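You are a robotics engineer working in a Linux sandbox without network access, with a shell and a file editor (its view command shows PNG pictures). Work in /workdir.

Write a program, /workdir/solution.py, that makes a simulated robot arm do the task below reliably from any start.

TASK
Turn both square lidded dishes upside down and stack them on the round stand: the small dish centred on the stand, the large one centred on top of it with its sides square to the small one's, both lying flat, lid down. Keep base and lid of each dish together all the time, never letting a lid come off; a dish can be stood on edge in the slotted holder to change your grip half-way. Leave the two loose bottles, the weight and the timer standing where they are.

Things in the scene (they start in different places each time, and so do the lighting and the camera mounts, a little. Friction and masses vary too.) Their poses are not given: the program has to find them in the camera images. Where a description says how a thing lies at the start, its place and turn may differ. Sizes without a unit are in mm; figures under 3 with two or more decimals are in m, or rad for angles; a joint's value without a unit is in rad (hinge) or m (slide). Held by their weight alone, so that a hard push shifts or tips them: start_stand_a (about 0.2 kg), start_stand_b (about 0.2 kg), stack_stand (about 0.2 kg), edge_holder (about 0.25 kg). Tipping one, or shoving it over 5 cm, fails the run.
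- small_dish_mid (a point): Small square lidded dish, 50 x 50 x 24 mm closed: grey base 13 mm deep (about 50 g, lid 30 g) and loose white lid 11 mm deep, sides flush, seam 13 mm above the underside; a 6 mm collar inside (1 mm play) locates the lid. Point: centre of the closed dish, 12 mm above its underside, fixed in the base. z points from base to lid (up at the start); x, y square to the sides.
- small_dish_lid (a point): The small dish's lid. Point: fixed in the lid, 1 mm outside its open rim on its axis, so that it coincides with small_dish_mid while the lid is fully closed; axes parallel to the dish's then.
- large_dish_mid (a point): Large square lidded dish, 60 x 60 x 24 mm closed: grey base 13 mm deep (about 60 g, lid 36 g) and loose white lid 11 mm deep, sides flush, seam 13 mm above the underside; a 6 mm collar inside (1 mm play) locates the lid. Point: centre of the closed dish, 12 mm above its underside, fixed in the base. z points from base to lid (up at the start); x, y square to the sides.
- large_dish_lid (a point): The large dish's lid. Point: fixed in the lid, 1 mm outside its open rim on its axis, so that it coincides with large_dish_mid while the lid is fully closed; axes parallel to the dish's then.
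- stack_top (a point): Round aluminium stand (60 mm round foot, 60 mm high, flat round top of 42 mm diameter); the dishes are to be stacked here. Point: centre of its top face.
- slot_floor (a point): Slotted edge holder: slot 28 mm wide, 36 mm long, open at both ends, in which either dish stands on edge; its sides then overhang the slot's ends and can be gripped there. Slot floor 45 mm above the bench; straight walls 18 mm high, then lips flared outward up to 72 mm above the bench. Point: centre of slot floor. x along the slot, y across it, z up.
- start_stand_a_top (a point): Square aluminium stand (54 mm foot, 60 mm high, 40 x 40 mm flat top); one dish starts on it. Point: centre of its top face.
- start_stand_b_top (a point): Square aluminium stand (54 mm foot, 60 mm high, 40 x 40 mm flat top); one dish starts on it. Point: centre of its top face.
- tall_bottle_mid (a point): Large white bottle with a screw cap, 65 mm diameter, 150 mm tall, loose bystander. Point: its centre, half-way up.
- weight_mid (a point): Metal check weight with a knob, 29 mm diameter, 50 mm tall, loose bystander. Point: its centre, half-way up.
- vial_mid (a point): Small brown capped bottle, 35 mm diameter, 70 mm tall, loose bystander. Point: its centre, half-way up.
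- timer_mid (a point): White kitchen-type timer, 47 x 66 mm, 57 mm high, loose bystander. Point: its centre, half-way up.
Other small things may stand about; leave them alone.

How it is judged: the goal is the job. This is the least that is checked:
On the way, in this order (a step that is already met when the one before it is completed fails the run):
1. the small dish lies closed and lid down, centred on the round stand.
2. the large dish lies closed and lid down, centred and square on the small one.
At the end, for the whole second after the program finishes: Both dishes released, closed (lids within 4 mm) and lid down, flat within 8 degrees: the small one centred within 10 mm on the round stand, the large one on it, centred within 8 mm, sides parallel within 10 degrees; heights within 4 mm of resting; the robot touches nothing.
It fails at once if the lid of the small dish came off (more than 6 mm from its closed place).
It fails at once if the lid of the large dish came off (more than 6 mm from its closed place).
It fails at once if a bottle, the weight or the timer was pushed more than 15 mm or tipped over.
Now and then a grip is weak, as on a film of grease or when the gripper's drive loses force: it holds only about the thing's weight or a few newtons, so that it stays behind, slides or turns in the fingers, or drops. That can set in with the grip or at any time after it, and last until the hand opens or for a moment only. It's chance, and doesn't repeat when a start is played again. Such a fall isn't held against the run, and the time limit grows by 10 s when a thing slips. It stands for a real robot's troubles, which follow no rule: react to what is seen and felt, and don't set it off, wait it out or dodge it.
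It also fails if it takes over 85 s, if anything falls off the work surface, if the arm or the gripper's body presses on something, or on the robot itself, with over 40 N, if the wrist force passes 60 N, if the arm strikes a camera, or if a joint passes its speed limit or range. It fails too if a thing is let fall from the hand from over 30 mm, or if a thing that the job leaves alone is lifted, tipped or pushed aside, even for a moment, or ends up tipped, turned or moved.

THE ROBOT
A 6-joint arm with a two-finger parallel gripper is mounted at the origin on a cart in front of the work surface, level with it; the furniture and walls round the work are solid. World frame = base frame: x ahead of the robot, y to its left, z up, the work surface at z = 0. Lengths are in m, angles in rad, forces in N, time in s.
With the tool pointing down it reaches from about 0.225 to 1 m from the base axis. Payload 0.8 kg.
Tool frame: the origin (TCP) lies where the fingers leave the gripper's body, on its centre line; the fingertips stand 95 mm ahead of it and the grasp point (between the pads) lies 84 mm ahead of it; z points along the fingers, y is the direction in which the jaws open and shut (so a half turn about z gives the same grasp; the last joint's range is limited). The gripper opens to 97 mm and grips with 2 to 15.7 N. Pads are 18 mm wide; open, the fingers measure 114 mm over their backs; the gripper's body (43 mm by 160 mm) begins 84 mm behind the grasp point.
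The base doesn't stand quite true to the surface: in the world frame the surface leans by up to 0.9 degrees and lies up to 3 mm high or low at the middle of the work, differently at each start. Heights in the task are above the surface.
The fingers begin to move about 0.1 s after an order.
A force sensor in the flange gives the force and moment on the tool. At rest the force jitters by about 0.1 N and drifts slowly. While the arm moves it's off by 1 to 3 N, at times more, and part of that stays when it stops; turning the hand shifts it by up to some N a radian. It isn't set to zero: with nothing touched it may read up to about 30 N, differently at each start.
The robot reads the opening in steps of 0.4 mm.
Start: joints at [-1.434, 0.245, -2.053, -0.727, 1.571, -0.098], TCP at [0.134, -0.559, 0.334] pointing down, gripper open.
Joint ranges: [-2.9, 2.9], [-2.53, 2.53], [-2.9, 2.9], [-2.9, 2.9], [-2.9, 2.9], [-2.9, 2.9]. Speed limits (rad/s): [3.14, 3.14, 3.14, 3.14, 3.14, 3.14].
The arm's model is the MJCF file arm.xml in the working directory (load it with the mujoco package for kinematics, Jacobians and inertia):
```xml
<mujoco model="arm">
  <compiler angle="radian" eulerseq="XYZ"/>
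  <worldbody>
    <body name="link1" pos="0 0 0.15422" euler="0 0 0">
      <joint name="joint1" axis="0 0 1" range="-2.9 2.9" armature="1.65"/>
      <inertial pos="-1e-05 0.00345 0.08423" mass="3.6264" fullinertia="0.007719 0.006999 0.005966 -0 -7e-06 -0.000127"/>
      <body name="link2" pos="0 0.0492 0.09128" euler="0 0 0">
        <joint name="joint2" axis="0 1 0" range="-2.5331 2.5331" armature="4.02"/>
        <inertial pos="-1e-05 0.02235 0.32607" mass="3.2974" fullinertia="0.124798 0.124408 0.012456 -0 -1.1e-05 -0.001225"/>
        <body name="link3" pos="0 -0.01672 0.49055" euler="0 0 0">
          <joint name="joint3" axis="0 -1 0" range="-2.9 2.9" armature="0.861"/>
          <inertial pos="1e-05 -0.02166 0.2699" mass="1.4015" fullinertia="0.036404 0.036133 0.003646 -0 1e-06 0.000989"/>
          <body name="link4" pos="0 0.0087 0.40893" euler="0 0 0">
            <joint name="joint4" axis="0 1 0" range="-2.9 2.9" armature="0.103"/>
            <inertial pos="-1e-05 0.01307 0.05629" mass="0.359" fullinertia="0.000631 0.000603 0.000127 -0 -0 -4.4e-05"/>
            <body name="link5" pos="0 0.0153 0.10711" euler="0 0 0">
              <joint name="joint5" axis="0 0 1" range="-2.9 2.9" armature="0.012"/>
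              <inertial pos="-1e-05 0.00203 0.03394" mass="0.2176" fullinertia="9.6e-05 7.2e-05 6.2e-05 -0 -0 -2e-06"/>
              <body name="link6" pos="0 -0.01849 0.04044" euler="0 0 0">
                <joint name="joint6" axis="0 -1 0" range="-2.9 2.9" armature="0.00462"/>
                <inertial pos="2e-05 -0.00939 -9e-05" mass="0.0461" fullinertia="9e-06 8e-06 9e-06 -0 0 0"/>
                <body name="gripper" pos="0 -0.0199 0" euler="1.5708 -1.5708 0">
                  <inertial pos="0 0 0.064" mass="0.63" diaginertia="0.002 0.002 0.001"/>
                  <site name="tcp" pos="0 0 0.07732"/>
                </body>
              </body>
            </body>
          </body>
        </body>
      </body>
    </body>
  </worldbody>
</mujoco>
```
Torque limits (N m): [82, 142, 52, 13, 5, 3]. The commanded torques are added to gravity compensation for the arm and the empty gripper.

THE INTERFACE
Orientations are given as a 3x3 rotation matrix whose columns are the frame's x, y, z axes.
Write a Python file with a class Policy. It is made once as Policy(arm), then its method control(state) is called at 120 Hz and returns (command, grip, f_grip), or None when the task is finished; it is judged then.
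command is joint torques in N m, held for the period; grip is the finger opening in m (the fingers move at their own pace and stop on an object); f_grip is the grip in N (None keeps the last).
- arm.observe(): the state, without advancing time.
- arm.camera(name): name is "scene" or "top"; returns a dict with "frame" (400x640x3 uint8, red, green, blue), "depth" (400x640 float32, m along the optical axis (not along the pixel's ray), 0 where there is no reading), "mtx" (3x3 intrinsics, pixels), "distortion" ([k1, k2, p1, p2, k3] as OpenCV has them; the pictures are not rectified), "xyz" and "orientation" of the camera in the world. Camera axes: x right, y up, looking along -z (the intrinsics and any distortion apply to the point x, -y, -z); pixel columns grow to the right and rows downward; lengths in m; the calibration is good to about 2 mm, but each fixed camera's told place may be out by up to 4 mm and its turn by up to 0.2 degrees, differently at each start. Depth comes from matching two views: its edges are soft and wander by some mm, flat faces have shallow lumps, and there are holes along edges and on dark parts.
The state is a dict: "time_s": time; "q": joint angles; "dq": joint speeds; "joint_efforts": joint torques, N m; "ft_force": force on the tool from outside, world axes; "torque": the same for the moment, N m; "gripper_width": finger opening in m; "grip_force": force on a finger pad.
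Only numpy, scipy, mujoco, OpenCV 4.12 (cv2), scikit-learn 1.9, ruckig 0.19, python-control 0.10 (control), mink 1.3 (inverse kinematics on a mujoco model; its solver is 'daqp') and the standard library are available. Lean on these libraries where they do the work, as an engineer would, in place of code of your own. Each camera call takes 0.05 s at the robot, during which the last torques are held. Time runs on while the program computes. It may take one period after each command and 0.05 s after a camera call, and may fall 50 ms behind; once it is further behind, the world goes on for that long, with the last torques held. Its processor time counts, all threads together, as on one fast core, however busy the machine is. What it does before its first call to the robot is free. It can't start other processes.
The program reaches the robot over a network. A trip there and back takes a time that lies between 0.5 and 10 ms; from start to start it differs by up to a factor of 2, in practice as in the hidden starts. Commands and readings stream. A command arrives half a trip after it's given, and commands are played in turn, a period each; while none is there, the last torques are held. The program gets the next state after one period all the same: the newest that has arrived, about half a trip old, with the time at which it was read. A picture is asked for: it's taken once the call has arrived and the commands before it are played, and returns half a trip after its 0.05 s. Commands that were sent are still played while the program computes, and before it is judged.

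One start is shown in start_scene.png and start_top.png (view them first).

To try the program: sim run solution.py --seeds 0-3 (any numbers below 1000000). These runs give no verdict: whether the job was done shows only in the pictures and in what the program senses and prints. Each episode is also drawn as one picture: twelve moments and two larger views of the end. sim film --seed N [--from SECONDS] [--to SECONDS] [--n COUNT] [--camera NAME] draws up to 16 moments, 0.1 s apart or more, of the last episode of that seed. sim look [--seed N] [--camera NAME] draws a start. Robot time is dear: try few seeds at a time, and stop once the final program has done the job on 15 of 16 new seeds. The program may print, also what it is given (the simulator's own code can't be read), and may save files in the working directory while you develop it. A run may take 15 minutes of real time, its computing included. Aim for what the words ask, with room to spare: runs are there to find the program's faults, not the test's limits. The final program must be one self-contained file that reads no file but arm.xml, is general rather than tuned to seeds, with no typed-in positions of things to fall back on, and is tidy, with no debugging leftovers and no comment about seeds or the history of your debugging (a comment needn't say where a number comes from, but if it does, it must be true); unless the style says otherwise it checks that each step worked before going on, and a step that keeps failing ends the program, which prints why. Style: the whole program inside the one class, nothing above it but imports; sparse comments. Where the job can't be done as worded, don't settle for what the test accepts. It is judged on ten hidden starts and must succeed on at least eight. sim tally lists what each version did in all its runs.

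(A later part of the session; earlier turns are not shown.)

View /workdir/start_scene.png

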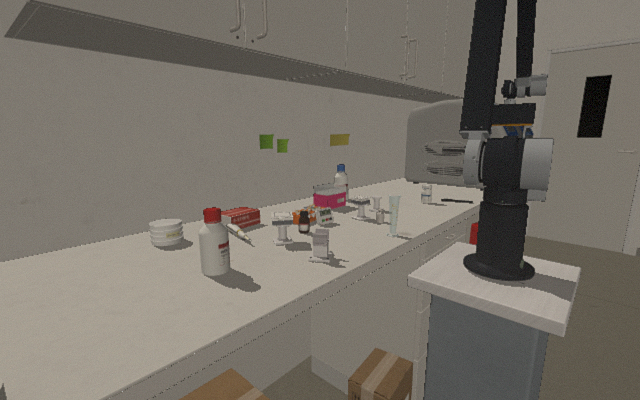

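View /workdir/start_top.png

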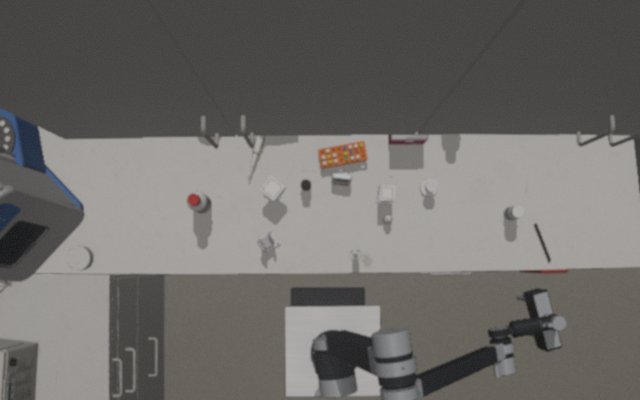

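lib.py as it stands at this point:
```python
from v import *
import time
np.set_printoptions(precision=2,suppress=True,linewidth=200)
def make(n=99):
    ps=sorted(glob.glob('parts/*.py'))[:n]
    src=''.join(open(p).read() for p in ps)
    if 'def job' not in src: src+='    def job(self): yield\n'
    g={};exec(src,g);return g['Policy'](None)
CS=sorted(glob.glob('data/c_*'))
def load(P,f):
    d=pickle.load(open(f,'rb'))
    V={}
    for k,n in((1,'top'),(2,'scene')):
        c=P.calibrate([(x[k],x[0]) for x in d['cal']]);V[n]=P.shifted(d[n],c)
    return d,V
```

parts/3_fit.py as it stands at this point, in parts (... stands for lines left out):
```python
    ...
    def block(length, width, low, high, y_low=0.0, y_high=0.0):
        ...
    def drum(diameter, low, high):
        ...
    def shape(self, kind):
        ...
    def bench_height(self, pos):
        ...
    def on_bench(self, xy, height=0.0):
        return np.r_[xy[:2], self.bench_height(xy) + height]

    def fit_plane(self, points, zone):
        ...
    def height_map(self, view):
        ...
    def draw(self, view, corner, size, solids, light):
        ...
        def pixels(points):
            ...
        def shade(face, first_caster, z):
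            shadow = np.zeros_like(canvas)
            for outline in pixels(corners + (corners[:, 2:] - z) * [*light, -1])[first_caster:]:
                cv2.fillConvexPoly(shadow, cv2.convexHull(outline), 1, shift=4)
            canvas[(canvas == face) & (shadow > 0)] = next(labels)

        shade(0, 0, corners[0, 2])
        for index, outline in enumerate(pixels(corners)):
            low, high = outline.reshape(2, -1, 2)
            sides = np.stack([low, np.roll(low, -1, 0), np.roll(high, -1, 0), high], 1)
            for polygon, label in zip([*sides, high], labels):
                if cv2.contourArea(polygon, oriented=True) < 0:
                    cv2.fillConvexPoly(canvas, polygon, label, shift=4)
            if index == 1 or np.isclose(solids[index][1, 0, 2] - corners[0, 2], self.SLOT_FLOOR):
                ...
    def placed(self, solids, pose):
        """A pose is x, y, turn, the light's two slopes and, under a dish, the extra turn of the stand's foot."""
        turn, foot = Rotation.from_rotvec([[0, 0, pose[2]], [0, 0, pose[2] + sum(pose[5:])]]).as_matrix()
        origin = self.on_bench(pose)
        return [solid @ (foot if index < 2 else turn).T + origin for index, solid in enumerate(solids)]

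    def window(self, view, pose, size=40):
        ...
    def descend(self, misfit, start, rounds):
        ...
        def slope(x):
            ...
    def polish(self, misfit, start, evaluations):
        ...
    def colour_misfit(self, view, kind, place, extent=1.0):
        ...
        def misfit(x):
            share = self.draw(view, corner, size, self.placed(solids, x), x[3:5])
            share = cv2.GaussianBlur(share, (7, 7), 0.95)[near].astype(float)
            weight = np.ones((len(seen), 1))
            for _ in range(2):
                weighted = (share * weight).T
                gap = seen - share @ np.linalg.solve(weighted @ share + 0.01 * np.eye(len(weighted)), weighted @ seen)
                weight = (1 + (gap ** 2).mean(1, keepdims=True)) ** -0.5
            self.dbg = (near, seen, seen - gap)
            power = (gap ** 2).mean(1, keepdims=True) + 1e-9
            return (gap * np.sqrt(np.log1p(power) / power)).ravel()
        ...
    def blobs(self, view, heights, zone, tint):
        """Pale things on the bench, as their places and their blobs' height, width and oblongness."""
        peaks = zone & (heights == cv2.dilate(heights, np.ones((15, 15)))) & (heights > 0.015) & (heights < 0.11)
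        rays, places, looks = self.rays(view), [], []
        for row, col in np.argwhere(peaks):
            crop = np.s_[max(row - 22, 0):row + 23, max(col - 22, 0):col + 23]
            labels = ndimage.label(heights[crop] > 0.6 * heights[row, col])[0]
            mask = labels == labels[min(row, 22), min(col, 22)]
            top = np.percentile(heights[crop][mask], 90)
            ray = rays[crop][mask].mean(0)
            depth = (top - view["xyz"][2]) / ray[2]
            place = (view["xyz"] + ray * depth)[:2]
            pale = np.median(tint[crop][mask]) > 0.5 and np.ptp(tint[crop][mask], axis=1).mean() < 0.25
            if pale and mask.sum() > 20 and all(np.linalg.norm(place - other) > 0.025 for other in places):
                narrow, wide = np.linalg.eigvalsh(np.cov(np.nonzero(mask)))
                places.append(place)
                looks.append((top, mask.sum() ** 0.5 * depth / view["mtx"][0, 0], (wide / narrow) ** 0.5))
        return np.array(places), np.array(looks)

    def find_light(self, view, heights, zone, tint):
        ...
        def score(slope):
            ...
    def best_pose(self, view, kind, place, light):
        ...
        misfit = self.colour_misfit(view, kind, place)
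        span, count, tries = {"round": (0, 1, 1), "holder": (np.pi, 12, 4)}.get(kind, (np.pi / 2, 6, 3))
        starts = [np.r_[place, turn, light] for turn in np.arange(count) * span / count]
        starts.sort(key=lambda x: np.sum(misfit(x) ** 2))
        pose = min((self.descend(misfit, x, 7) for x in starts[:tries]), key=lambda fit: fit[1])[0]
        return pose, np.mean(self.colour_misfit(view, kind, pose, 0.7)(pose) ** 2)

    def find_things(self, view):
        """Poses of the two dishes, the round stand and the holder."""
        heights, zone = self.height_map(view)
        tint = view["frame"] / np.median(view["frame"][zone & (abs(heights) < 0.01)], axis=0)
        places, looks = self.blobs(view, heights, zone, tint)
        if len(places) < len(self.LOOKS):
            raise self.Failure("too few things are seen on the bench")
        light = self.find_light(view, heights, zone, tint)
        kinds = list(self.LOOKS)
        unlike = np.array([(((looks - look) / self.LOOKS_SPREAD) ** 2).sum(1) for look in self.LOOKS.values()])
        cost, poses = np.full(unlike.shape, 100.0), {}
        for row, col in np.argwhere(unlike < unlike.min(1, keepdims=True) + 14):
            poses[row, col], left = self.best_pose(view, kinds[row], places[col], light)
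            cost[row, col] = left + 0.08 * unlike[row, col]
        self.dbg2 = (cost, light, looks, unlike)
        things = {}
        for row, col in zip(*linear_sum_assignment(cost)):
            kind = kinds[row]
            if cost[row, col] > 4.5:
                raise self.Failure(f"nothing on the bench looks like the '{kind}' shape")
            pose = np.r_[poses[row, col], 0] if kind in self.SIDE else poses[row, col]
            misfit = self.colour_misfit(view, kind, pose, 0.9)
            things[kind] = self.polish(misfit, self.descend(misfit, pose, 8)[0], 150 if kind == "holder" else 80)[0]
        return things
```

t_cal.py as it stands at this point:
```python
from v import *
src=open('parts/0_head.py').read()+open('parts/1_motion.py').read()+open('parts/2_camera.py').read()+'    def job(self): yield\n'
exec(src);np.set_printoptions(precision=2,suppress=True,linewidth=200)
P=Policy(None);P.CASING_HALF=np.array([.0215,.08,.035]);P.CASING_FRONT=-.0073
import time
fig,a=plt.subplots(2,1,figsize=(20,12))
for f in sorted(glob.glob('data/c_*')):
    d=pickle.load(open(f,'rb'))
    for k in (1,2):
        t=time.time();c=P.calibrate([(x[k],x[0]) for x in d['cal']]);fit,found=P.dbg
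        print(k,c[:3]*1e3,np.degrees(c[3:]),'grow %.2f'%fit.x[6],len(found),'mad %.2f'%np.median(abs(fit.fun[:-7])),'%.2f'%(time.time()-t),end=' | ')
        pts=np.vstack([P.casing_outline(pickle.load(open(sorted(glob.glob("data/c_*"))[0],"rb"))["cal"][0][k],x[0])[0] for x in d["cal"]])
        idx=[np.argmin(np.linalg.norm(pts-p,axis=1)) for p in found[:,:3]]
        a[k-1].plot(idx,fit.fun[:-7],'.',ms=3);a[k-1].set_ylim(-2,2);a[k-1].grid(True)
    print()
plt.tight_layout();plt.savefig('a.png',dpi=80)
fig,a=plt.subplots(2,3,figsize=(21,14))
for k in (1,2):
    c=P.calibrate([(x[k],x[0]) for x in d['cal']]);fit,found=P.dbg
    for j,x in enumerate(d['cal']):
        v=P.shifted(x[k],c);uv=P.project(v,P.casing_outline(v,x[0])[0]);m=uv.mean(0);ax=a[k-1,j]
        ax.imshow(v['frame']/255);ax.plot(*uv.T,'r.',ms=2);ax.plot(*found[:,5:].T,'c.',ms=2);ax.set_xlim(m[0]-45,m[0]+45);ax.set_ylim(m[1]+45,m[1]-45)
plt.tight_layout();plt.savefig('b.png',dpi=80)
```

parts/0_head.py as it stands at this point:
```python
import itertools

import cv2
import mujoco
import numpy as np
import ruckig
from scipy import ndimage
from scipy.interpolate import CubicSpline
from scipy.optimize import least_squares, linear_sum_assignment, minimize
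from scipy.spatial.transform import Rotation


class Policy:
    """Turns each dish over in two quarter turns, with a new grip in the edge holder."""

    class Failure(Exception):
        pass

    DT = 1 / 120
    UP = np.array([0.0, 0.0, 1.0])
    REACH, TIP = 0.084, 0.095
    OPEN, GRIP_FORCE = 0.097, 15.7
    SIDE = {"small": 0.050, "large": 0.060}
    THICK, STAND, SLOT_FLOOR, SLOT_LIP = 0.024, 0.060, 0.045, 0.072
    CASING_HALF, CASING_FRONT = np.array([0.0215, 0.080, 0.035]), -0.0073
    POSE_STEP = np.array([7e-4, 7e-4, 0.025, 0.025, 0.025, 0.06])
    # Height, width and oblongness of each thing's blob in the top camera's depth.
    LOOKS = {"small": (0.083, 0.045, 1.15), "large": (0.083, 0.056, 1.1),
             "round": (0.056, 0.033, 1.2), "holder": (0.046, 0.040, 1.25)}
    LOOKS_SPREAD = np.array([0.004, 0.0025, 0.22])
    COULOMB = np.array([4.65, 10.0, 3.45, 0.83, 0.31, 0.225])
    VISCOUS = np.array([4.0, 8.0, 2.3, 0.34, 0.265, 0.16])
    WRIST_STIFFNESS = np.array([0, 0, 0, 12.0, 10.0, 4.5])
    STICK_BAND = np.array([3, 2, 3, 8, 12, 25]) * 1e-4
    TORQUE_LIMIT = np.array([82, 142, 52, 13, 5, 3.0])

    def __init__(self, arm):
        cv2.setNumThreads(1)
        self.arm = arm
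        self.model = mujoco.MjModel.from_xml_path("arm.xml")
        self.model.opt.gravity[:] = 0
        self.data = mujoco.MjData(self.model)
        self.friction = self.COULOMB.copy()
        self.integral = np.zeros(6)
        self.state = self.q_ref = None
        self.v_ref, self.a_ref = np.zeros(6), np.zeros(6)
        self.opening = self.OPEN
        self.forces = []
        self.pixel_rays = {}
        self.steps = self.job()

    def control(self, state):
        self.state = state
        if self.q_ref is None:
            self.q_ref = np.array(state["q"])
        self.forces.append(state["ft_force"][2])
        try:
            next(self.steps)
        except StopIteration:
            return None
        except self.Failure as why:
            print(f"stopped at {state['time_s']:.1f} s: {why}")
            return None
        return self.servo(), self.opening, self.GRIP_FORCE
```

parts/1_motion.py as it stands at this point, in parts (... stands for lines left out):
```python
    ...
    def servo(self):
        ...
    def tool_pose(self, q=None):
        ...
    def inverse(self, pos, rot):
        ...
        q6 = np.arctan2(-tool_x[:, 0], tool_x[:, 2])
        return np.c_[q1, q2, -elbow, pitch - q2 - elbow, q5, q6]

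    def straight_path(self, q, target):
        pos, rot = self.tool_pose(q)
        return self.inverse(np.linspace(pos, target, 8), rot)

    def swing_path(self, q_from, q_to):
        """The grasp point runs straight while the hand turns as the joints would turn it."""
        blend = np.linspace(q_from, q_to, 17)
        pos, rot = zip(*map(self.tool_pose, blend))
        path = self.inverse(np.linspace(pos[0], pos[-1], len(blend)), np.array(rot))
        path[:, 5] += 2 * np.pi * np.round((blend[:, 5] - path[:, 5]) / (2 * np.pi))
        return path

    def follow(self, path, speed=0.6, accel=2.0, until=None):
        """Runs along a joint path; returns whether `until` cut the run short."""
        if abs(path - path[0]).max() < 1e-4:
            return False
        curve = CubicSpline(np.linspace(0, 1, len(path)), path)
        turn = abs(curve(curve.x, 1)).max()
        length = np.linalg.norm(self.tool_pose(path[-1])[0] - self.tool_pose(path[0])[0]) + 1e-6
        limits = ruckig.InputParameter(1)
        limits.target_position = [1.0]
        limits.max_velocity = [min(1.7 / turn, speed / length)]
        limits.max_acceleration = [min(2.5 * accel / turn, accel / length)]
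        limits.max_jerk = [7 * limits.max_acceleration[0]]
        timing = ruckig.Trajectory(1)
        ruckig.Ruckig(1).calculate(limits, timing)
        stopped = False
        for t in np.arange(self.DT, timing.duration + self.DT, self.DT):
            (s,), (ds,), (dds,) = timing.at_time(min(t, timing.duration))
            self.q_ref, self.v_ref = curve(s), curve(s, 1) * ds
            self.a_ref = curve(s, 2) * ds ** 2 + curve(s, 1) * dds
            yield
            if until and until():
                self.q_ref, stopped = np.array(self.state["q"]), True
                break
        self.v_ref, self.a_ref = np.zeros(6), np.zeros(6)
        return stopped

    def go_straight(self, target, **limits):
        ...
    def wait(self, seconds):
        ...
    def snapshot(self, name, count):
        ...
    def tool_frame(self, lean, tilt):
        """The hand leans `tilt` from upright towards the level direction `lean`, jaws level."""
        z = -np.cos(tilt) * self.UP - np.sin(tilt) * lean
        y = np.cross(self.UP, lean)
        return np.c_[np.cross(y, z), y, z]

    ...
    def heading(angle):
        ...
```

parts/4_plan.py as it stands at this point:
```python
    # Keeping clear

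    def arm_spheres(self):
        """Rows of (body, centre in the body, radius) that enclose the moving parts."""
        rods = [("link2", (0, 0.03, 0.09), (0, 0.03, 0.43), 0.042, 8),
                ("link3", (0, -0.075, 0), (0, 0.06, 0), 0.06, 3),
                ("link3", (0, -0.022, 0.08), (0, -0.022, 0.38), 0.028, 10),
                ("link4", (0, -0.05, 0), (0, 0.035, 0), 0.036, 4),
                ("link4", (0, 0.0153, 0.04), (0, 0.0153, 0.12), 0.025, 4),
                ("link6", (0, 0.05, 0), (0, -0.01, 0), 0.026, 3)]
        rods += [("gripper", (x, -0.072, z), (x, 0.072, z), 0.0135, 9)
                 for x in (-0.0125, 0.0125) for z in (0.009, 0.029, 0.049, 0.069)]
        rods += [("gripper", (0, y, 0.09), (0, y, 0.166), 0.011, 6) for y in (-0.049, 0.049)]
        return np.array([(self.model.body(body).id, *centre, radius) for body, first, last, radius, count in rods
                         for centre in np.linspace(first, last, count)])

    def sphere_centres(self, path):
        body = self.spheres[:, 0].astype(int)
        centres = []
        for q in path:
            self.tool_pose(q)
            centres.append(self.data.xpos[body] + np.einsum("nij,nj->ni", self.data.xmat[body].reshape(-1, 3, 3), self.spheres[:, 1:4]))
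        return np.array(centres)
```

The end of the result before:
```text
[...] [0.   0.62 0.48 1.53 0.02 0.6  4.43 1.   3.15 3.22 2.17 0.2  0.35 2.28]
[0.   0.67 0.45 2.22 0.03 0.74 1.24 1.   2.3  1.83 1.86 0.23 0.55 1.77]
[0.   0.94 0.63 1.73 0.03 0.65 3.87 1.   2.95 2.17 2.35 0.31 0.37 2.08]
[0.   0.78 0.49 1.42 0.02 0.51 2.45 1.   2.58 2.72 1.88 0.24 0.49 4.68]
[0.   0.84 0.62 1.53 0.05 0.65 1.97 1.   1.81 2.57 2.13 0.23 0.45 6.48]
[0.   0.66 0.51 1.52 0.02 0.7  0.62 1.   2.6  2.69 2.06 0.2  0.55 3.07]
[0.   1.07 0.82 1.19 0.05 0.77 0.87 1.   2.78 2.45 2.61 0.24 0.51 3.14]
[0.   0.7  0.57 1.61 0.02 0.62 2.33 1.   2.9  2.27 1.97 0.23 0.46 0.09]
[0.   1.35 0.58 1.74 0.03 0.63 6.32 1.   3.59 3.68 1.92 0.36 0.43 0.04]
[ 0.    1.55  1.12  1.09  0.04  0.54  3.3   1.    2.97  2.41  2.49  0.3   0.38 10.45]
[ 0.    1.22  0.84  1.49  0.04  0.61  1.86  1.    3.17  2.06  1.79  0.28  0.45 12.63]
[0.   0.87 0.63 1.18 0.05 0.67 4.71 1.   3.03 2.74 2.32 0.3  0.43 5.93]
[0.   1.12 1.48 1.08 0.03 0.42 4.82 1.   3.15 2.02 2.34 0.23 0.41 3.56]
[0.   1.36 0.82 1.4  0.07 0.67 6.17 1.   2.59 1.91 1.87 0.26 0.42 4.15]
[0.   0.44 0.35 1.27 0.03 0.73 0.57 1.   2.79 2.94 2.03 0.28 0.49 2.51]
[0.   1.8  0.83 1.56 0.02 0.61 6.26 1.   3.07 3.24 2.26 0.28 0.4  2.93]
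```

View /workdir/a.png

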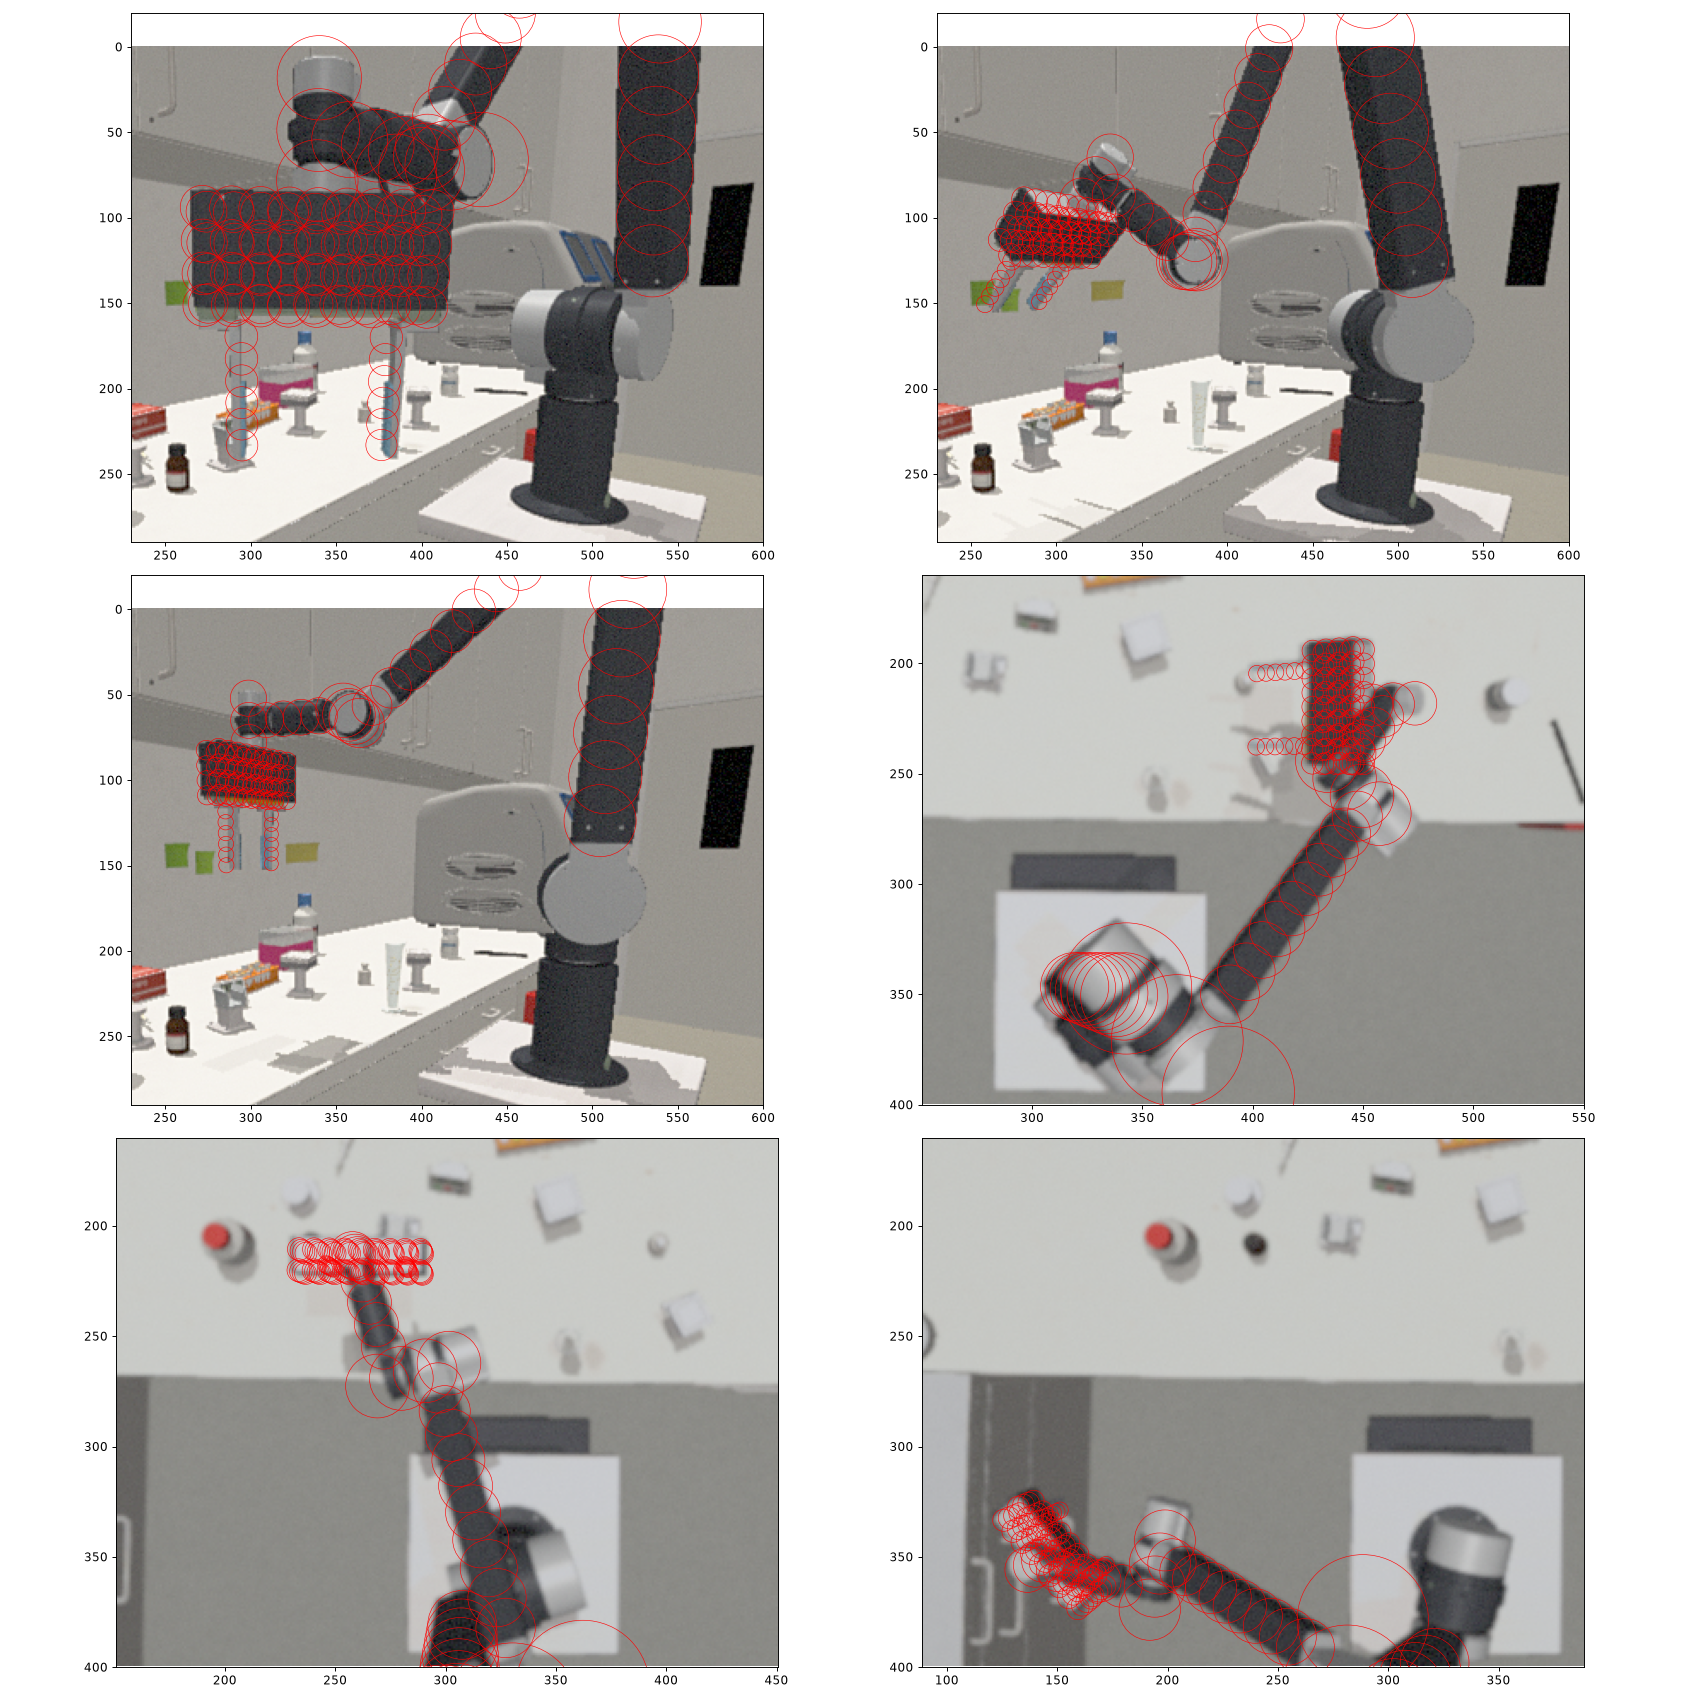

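```bash
cd /workdir; python - <<'E'
s=open('parts/3_fit.py').read()
s=s.replace("blobs' height, width and oblongness","blobs' height, width and spread of hue")
s=s.replace("""                narrow, wide = np.linalg.eigvalsh(np.cov(np.nonzero(mask)))
""","""                patch = tint[self.window(view, place, 18)[2]]
                hues = min(np.ptp(patch[..., 0] - patch[..., 1]), 0.2)
""").replace("(wide / narrow) ** 0.5","hues")
s=s.replace('''        return np.r_[xy[:2], self.bench_height(xy) + height]
''','''        return np.r_[xy[:2], self.bench_height(xy)] + height * self.bench_tilt[:, 2]
''')
s=s.replace("turn, foot = Rotation","turn, foot = self.bench_tilt @ Rotation")
s=s.replace("np.isclose(solids[index][1, 0, 2] - corners[0, 2], self.SLOT_FLOOR)","abs(solids[index][1, 0, 2] - corners[0, 2] - self.SLOT_FLOOR) < 0.003")
s=s.replace("def find_things(self, view):","def find_things(self, view, heights, zone):").replace("        heights, zone = self.height_map(view)\n        tint","        tint")
s=s.replace("        self.dbg2 = (cost, light, looks, unlike)\n","").replace("            self.dbg = (near, seen, seen - gap)\n","")
open('parts/3_fit.py','w').write(s)
s=open('parts/0_head.py').read()
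a=s.index("    # Height, width and");b=s.index("    COULOMB =")
s=s[:a]+"""    # Height, width and spread of hue of each thing's blob in the top camera.
    LOOKS = {"small": (0.083, 0.045, 0.04), "large": (0.083, 0.056, 0.04),
             "round": (0.056, 0.033, 0.04), "holder": (0.046, 0.040, 0.04)}
    LOOKS_SPREAD = np.array([0.004, 0.0025, 0.045])
    GRID_ORIGIN, GRID_SHAPE, CELL = np.array([0.1, -0.8, -0.02]), (90, 180, 86), 0.009
"""+s[b:]
s=s.replace("        self.pixel_rays = {}\n","        self.pixel_rays = {}\n        self.spheres = self.arm_spheres()\n")
open('parts/0_head.py','w').write(s)
s=open('parts/1_motion.py').read()
a=s.index("    def swing_path");b=s.index("    def follow")
s=s[:a]+'''    def swing_path(self, q_from, q_to):
        """The grasp point swings round the base while the hand turns as the joints would turn it."""
        blend = np.linspace(q_from, q_to, 21)
        pos, rot = zip(*map(self.tool_pose, blend))
        ends = [(np.hypot(x, y), np.arctan2(y, x), z) for x, y, z in (pos[0], pos[-1])]
        radius, bearing, z = np.linspace(*ends, len(blend)).T
        path = self.inverse(np.c_[radius * np.cos(bearing), radius * np.sin(bearing), z], np.array(rot))
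        path[:, 5] += 2 * np.pi * np.round((blend[:, 5] - path[:, 5]) / (2 * np.pi))
        return path

'''+s[b:]
s=s.replace("        return np.c_[np.cross(y, z), y, z]","        return self.bench_tilt @ np.c_[np.cross(y, z), y, z]")
open('parts/1_motion.py','w').write(s)
s=open('parts/4_plan.py').read()
s=s.replace('(0, -0.075, 0), (0, 0.06, 0)','(0, -0.05, 0), (0, 0.05, 0)').replace('(0, -0.05, 0), (0, 0.035, 0), 0.036','(0, -0.058, 0), (0, 0.018, 0), 0.036').replace('(0, 0.05, 0), (0, -0.01, 0), 0.026','(0, 0.03, 0), (0, -0.01, 0), 0.026')
s=s.replace('''            centres.append(self.data.xpos[body] + np.einsum("nij,nj->ni", self.data.xmat[body].reshape(-1, 3, 3), self.spheres[:, 1:4]))''','''            frames = self.data.xmat[body].reshape(-1, 3, 3)
            centres.append(self.data.xpos[body] + np.einsum("nij,nj->ni", frames, self.spheres[:, 1:4]))''')
s+='''    def map_obstacles(self, top, heights, scene, q_seen):
        """A grid of distances to everything that isn't part of the job."""
        points = self.cloud(top)
        low = (heights > 0.018) & (heights < 0.25) & np.isfinite(top["depth"]) & (top["readings"] > 0.6)
        rays, rise = self.rays(top)[low], heights[low, None]
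        from_top = top["xyz"] + rays * (rise - top["xyz"][2]) / rays[:, 2:]
        # Glass shows only from the side. Steep depth there is the smear between two things.
        side = self.cloud(scene)
        steep = np.hypot(*np.gradient(scene["depth"]))
        solid = (scene["readings"] > 0.7) & (steep < np.where(side[..., 2] > 0.3, 0.04, 0.007))
        from_side = side[solid & (side[..., 2] > 0.03)]
        points = np.vstack([from_top, from_side, points[(heights > 0.25) & (top["readings"] > 0.9)]])
        own = cKDTree(self.sphere_centres([q_seen])[0]).query(points, distance_upper_bound=0.09)[0] < 0.09
        keep = ~own & (np.linalg.norm(points[:, :2], axis=1) > 0.22)
        for place, _, height in self.posts.values():
            keep &= (np.linalg.norm(points[:, :2] - place, axis=1) > 0.052) | (points[:, 2] > height + 0.02)
        # Depth rounds off the tops of things, so they are taken to be higher.
        points = points[keep] + np.outer(points[keep, 2] < 0.25, [0, 0, 0.018])
        cells = np.round((points - self.GRID_ORIGIN) / self.CELL).astype(int)
        full = np.zeros(self.GRID_SHAPE, bool)
        full[tuple(cells[((cells >= 0) & (cells < self.GRID_SHAPE)).all(1)].T)] = True
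        standing = int(0.29 / self.CELL)
        full[..., standing::-1] = np.logical_or.accumulate(full[..., standing::-1], axis=2)
        self.field = ndimage.distance_transform_edt(~full) * self.CELL

    def clearance(self, path, ignore=(), carrying=False):
        """The least gap at each configuration between the robot and its surroundings or itself."""
        valid = (abs(path) < [2.8, 2.4, 2.8, 2.7, 2.85, 2.8]).all(1) & (path[:, 4] > 0.3)
        gaps = np.full(len(path), -1.0)
        if not valid.any():
            return gaps
        centres, radii, body = self.sphere_centres(path[valid]), self.spheres[:, 4], self.spheres[:, 0]
        hand = centres[:, body >= self.model.body("link4").id], radii[body >= self.model.body("link4").id]
        column = np.hypot(hand[0][..., 0], hand[0][..., 1]) - np.where(hand[0][..., 2] > 0.14, 0.11, 0.06)
        own = (np.maximum(column, hand[0][..., 2] - 0.32) - hand[1]).min(1)
        for link, part in (("link2", "link4"), ("link3", "link6")):
            near, far = body == self.model.body(link).id, body >= self.model.body(part).id
            apart = np.linalg.norm(centres[:, near, None] - centres[:, None, far], axis=3)
            own = np.minimum(own, (apart - radii[near, None] - radii[far]).min((1, 2)))
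        if carrying:
            dish = np.array([self.tool_pose(q)[0] for q in path[valid]])
            centres, radii = np.concatenate([centres, dish[:, None]], 1), np.r_[radii, 0.044]
        cells = np.moveaxis((centres - self.GRID_ORIGIN) / self.CELL, 2, 0)
        room = ndimage.map_coordinates(self.field, cells, order=1, mode="nearest")
        room = np.minimum(room, centres[..., 2] - self.bench_height(centres) + 0.01)
        for name, (place, radius, height) in self.posts.items():
            if name not in ignore:
                out, up = np.linalg.norm(centres[..., :2] - place, axis=2) - radius, centres[..., 2] - height
                room = np.minimum(room, np.hypot(np.maximum(out, 0), np.maximum(up, 0)))
        gaps[valid] = np.minimum(own, (room - radii).min(1))
        return gaps

    def raised(self, q, level):
        pos, rot = self.tool_pose(q)
        return self.inverse(np.r_[pos[:2], max(level, pos[2])], rot)[0]

    def route(self, q_from, q_to, carrying):
        """The lowest clear swing from above one configuration to above another."""
        best, best_gap = None, 0.004
        for level in np.arange(0.135, 0.31, 0.025):
            path = self.swing_path(self.raised(q_from, level), self.raised(q_to, level))
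            gaps = self.clearance(path, carrying=carrying)
            if gaps.min() > best_gap:
                best, best_gap = path, gaps.min()
            if gaps.min() > 0.018:
                break
        return best

    def pose_costs(self, pos, rots, ignore):
        """Joint angles for each orientation, and a price on being cramped there or just above."""
        qs = self.inverse(np.tile(pos, (len(rots), 1)), np.array(rots))
        above = self.inverse(np.tile(pos + 0.1 * self.UP, (len(rots), 1)), np.array(rots))
        gaps = np.minimum(self.clearance(qs, ignore), self.clearance(above, ignore))
        return qs, np.where(gaps > 0.003, 10 * np.clip(1 - gaps / 0.035, 0, 1) ** 2, np.inf)

    def quarter_turns(self, flat, yaws, edge, lean, ignore):
        """Grips that fit a dish both lying at `flat` and standing at `edge`, as (cost, q flat, q on edge).

        At `edge` the hand leans towards `lean`, on the side of the face that is uppermost at `flat`.
        """
        grips = list(itertools.product(np.radians([25, 35, 45, 55, 65]), ([1, 1, 1], [-1, -1, 1])))
        on_edge, edge_costs = self.pose_costs(
            edge, [self.tool_frame(lean, np.pi / 2 - tilt) * jaws * [-1, -1, 1] for tilt, jaws in grips], ["holder"])
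        options = []
        for yaw in yaws:
            lying, costs = self.pose_costs(flat, [self.tool_frame(self.heading(yaw), tilt) * jaws for tilt, jaws in grips], ignore)
            for (tilt, _), q_flat, q_edge, cost in zip(grips, lying, on_edge, costs + edge_costs):
                if np.isfinite(cost):
                    options.append((cost + 4 * (tilt - np.pi / 4) ** 2 + 0.5 * abs(q_flat - q_edge).max(), q_flat, q_edge))
        return sorted(options, key=lambda option: option[0])

'''
open('parts/4_plan.py','w').write(s)
s=open('parts/0_head.py').read()
s=s.replace("from scipy.spatial.transform","from scipy.spatial import cKDTree\nfrom scipy.spatial.transform").replace("        self.pixel_rays = {}\n","        self.pixel_rays = {}\n        self.bench_tilt = np.eye(3)\n")
open('parts/0_head.py','w').write(s)
E
cat > parts/5_job.py <<'E'
    # The job

    def look(self, name, count):
        return self.shifted(self.snapshot(name, count), self.corrections[name])

    def survey(self):
        """Pictures of the bench, then of the hand in three places to correct the cameras, then the map."""
        q_seen = self.state["q"]
        views = {"top": self.snapshot("top", 16), "scene": self.snapshot("scene", 6)}
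        yield
        sightings = {name: [] for name in views}
        for bearing, turn in ((-0.62, 0.75), (0, 0.75), (0.62, -0.75)):
            rot = self.tool_frame(-self.heading(bearing + turn), 0.95)
            qs = self.inverse([0.55 * self.heading(bearing) + 0.23 * self.UP] * 2, [rot, rot * [-1, -1, 1]])
            yield from self.follow(self.swing_path(self.q_ref, min(qs, key=lambda q: abs(q[5]))))
            yield from self.wait(0.08)
            for name in views:
                sightings[name].append((self.snapshot(name, 1), self.state["q"]))
            yield
        self.understand(views, sightings, q_seen)
        yield

    def understand(self, views, sightings, q_seen):
        self.corrections = {name: self.calibrate(sightings[name]) for name in views}
        top, scene = (self.shifted(views[name], self.corrections[name]) for name in ("top", "scene"))
        points = self.cloud(scene)
        self.plane = self.fit_plane(points, (points[..., 0] > 0.3) & (np.linalg.norm(points[..., :2], axis=2) < 0.8))
        self.bench_tilt = Rotation.from_rotvec([self.plane[1], -self.plane[0], 0]).as_matrix()
        heights, zone = self.height_map(top)
        self.things = self.find_things(top, heights, zone)
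        sizes = {"small": (0.036, 0.084), "large": (0.043, 0.084), "round": (0.03, 0.06), "holder": (0.03, 0.072)}
        self.posts = {name: (self.things[name][:2], radius, self.on_bench(self.things[name], height)[2])
                      for name, (radius, height) in sizes.items()}
        self.map_obstacles(top, heights, scene, q_seen)

    def plan_flip(self, kind, stack_height, stack_yaws):
        across = self.heading(self.things["holder"][2] + np.pi / 2)
        start = self.on_bench(self.things[kind], self.STAND + self.THICK / 2)
        edge = self.on_bench(self.things["holder"], self.SLOT_FLOOR + self.SIDE[kind] / 2)
        stack = self.on_bench(self.things["round"], stack_height + self.THICK / 2)
        plans = []
        for lean in (across, -across):
            legs = []
            for flat, yaws, side, name in ((start, self.things[kind][2] + np.arange(4) * np.pi / 2, lean, kind), (stack, stack_yaws, -lean, "round")):
                for cost, q_flat, q_edge in self.quarter_turns(flat, yaws, edge, side, [name]):
                    if self.route(q_flat, q_edge, True) is not None:
                        legs.append((cost, q_flat, q_edge))
                        break
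            if len(legs) == 2:
                plans.append(legs)
        if not plans:
            raise self.Failure(f"no room to turn the {kind} dish")
        return min(plans, key=lambda legs: legs[0][0] + legs[1][0])

    def travel(self, q, carrying=False):
        """Up, across and to a halt above the configuration."""
        path = self.route(self.q_ref, q, carrying)
        if path is None:
            raise self.Failure("no clear way to the next place")
        limits = {"speed": 0.45, "accel": 1.2} if carrying else {}
        yield from self.go_straight(self.tool_pose(path[0])[0], **limits)
        yield from self.follow(path, **limits)

    def feel_down(self, distance, force, speed=0.02):
        """Sinks until the hand is pushed up; returns whether it was."""
        start = len(self.forces)

        def touched():
            before = self.forces[max(start - 8, len(self.forces) - 45):max(start, len(self.forces) - 15)]
            return np.mean(self.forces[-2:]) - np.mean(before) > force
        target = self.tool_pose(self.q_ref)[0] - distance * self.bench_tilt[:, 2]
        return (yield from self.go_straight(target, speed=speed, accel=0.4, until=touched))

    def touch_lid(self, kind, near):
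        pos = self.on_bench(self.things[kind], self.STAND + self.THICK + self.TIP - self.REACH)
        qs, costs = self.pose_costs(pos, [self.tool_frame(self.heading(yaw), 0) for yaw in np.arange(12) * np.pi / 6], [kind])
        q = qs[np.argmin(np.nan_to_num(costs + abs(qs[:, 5] - near[5]), nan=np.inf))]
        self.opening = 0.015
        yield from self.travel(q)
        yield from self.go_straight(pos + 0.008 * self.UP)
        yield from self.wait(0.1)
        if not (yield from self.feel_down(0.016, 3.0)):
            raise self.Failure(f"the {kind} dish's lid was not felt")
        print(kind, "lid off by %.2f" % (1e3 * (self.tool_pose()[0] - pos)[2]))
        self.plane[2] += (self.tool_pose()[0] - pos)[2]

    def grasp(self, kind, q):
        yield from self.go_straight(self.tool_pose(q)[0])
        self.opening = 0.0
        self.mark("close")
        yield from self.wait(0.6)
        z = self.tool_pose()[0][2]
        firm = yield from self.feel_down(0.002, 4.0, 0.008)
        print(kind, "grip w %.1f f %.1f firm %s sank %.2f" % (self.state["gripper_width"] * 1e3, self.state["grip_force"], firm, 1e3 * (z - self.tool_pose()[0][2])))

    def set_down(self, kind, q):
        pos = self.tool_pose(q)[0]
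        yield from self.wait(0.1)
        self.mark("hover")
        yield
        yield from self.go_straight(pos + 0.006 * self.UP, speed=0.12, accel=0.6)
        yield from self.wait(0.1)
        hit = yield from self.feel_down(0.012, 3.0)
        print(kind, "down", hit, (1e3 * (self.tool_pose()[0] - pos)).round(2), "w %.1f f %.1f" % (self.state["gripper_width"] * 1e3, self.state["grip_force"]))
        self.opening = self.SIDE[kind] + 0.03
        yield from self.wait(0.4)
        self.mark("released")
        yield

    def mark(self, what):
        pass

    def job(self):
        yield from self.survey()
        yaws, height = np.arange(12) * np.pi / 6, self.STAND
        for kind in self.SIDE:
            yield from self.touch_lid(kind, self.q_ref)
            yield from self.go_straight(self.tool_pose()[0] + 0.04 * self.UP)
            self.opening = self.SIDE[kind] + 0.03
            yield from self.wait(0.05)
            (_, q_start, q_in), (_, q_stack, q_out) = self.plan_flip(kind, height, yaws)
            yield
            yield from self.travel(q_start)
            yield from self.grasp(kind, q_start)
            yield from self.travel(q_in, True)
            yield from self.set_down(kind, q_in)
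            self.posts["holder"] = (self.posts["holder"][0], 0.035, self.tool_pose()[0][2] + self.SIDE[kind] / 2)
            path = self.swing_path(self.q_ref, q_out)
            if abs(path[-1] - path[0])[5] < 2 and self.clearance(path, ["holder"]).min() > 0.012 and self.tool_pose(q_in)[1][:, 1] @ self.tool_pose(q_out)[1][:, 1] > 0:
                yield from self.follow(path)
            else:
                yield from self.travel(q_out)
            yield from self.grasp(kind, q_out)
            self.posts["holder"] = (self.posts["holder"][0], 0.03, self.on_bench(self.things["holder"], self.SLOT_LIP)[2])
            yield from self.travel(q_stack, True)
            yield from self.set_down(kind, q_stack)
            height += self.THICK
            self.posts["round"] = (self.posts["round"][0], 0.043, self.on_bench(self.things["round"], height)[2])
            jaws = self.tool_pose()[1][:, 1]
            yaws = np.arctan2(jaws[1], jaws[0]) + np.arange(4) * np.pi / 2
            yield from self.go_straight(self.tool_pose()[0] + 0.06 * self.UP)
E
cat > t8.py <<'E'
from lib import *
from multiprocessing import Pool
def prep(P,f):
    d=pickle.load(open(f,'rb'));P.understand({n:d[n] for n in('top','scene')},{n:[(x[k],x[0]) for x in d['cal']] for k,n in((1,'top'),(2,'scene'))},d['log'][0][0]['q']);return d
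def work(f):
    P=make();t=time.time();prep(P,f);txt='t %.1f '%(time.time()-t);yaws=np.arange(12)*np.pi/6;h=.06;S=[]
    for k in P.SIDE:
        t=time.time()
        try:L=P.plan_flip(k,h,yaws)
        except P.Failure as e:txt+=str(e);continue
        txt+='| %s %.2fs '%(k,time.time()-t)
        for (c,qf,qe),n in zip(L,(k,'round')):
            txt+='c%.1f tilt %.0f gap %.0f %.0f lvl %.0f; '%(c,np.degrees(np.arccos(-P.tool_pose(qf)[1][2,2])),P.clearance(qf[None],[n])[0]*1e3,P.clearance(qe[None],['holder'])[0]*1e3,P.tool_pose(P.route(qf,qe,True)[0])[0][2]*1e3)
            S+=[P.sphere_centres([qf,qe]).reshape(-1,3)]
        j=P.tool_pose(L[1][1])[1][:,1];yaws=np.arctan2(j[1],j[0])+np.arange(4)*np.pi/2;h+=.024
    full=P.field<1e-6
    return txt,(full[...,:33]*np.arange(33)).max(2)*P.CELL-.02,full[...,33:].any(2),np.vstack(S),P.things
if __name__=='__main__':
    R=Pool(4).map(work,CS);fig,a=plt.subplots(6,2,figsize=(20,22))
    for ax,(txt,h,hi,S,T) in zip(a.ravel(),R):
        print(txt);ax.imshow(np.where(hi&(h<0),.25,h),extent=(-.8045,.8155,.0955,.9055),origin='lower',cmap='turbo',vmin=0,vmax=.25);S=S[S[:,2]<.2];ax.plot(S[:,1],S[:,0],'w.',ms=1);ax.set_xlim(.7,-.7)
        for k,x in T.items():ax.text(x[1],x[0],k[0],color='y',ha='center',va='center',size=16)
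    plt.tight_layout();plt.savefig('a.png',dpi=85)
E
OMP_NUM_THREADS=1 python t8.py
```

View /workdir/a.png

```text
t 2.0 | small 0.14s c0.8 tilt 36 gap 43 47 lvl 160; c0.7 tilt 45 gap 52 32 lvl 160; | large 0.09s c0.6 tilt 45 gap 42 36 lvl 160; c0.7 tilt 45 gap 35 58 lvl 160; 
t 2.1 | small 0.15s c8.7 tilt 46 gap 67 4 lvl 160; c8.3 tilt 45 gap 52 4 lvl 235; | large 0.13s c7.9 tilt 46 gap 44 5 lvl 235; c7.8 tilt 45 gap 58 6 lvl 235; 
t 2.1 | small 0.14s c1.0 tilt 35 gap 30 34 lvl 160; c1.5 tilt 65 gap 46 32 lvl 160; | large 0.09s c1.2 tilt 55 gap 54 28 lvl 160; c0.8 tilt 45 gap 66 35 lvl 160; 
t 2.5 | small 0.14s c1.0 tilt 55 gap 35 29 lvl 160; c0.9 tilt 35 gap 42 31 lvl 210; | large 0.10s c1.3 tilt 35 gap 29 33 lvl 160; c1.0 tilt 55 gap 83 32 lvl 210; 
t 2.0 | small 0.14s c0.7 tilt 45 gap 35 38 lvl 160; c1.2 tilt 45 gap 28 37 lvl 135; | large 0.09s c1.6 tilt 45 gap 24 42 lvl 235; c1.3 tilt 35 gap 44 29 lvl 135; 
t 1.7 | small 0.13s c0.8 tilt 46 gap 51 57 lvl 160; c0.7 tilt 45 gap 44 41 lvl 135; | large 0.08s c0.7 tilt 46 gap 37 57 lvl 160; c0.8 tilt 45 gap 61 46 lvl 135; 
t 2.0 | small 0.14s c0.8 tilt 45 gap 31 42 lvl 160; c4.3 tilt 35 gap 16 40 lvl 210; | large 0.10s c1.0 tilt 45 gap 29 43 lvl 160; c4.3 tilt 45 gap 15 43 lvl 210; 
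t 2.4 | small 0.12s c0.8 tilt 46 gap 43 44 lvl 160; c0.6 tilt 44 gap 67 66 lvl 135; | large 0.10s c1.0 tilt 44 gap 45 47 lvl 235; c0.6 tilt 44 gap 75 71 lvl 135; 
t 2.2 | small 0.13s c1.6 tilt 45 gap 45 25 lvl 160; c1.8 tilt 44 gap 31 24 lvl 135; | large 0.11s c1.6 tilt 46 gap 32 26 lvl 210; c1.5 tilt 44 gap 38 25 lvl 135; 
t 1.7 | small 0.13s c1.2 tilt 44 gap 28 63 lvl 160; c0.7 tilt 45 gap 39 55 lvl 135; | large 0.08s c2.2 tilt 46 gap 22 55 lvl 160; c0.7 tilt 45 gap 50 66 lvl 135; 
t 2.3 | small 0.18s c0.7 tilt 45 gap 33 50 lvl 160; c0.6 tilt 45 gap 67 65 lvl 235; | large 0.12s c0.7 tilt 45 gap 68 55 lvl 160; c0.6 tilt 45 gap 77 69 lvl 235; 
t 1.8 | small 0.14s c0.7 tilt 44 gap 68 66 lvl 160; c0.6 tilt 45 gap 38 66 lvl 160; | large 0.09s c0.8 tilt 45 gap 31 71 lvl 160; c0.6 tilt 45 gap 44 71 lvl 160;
```

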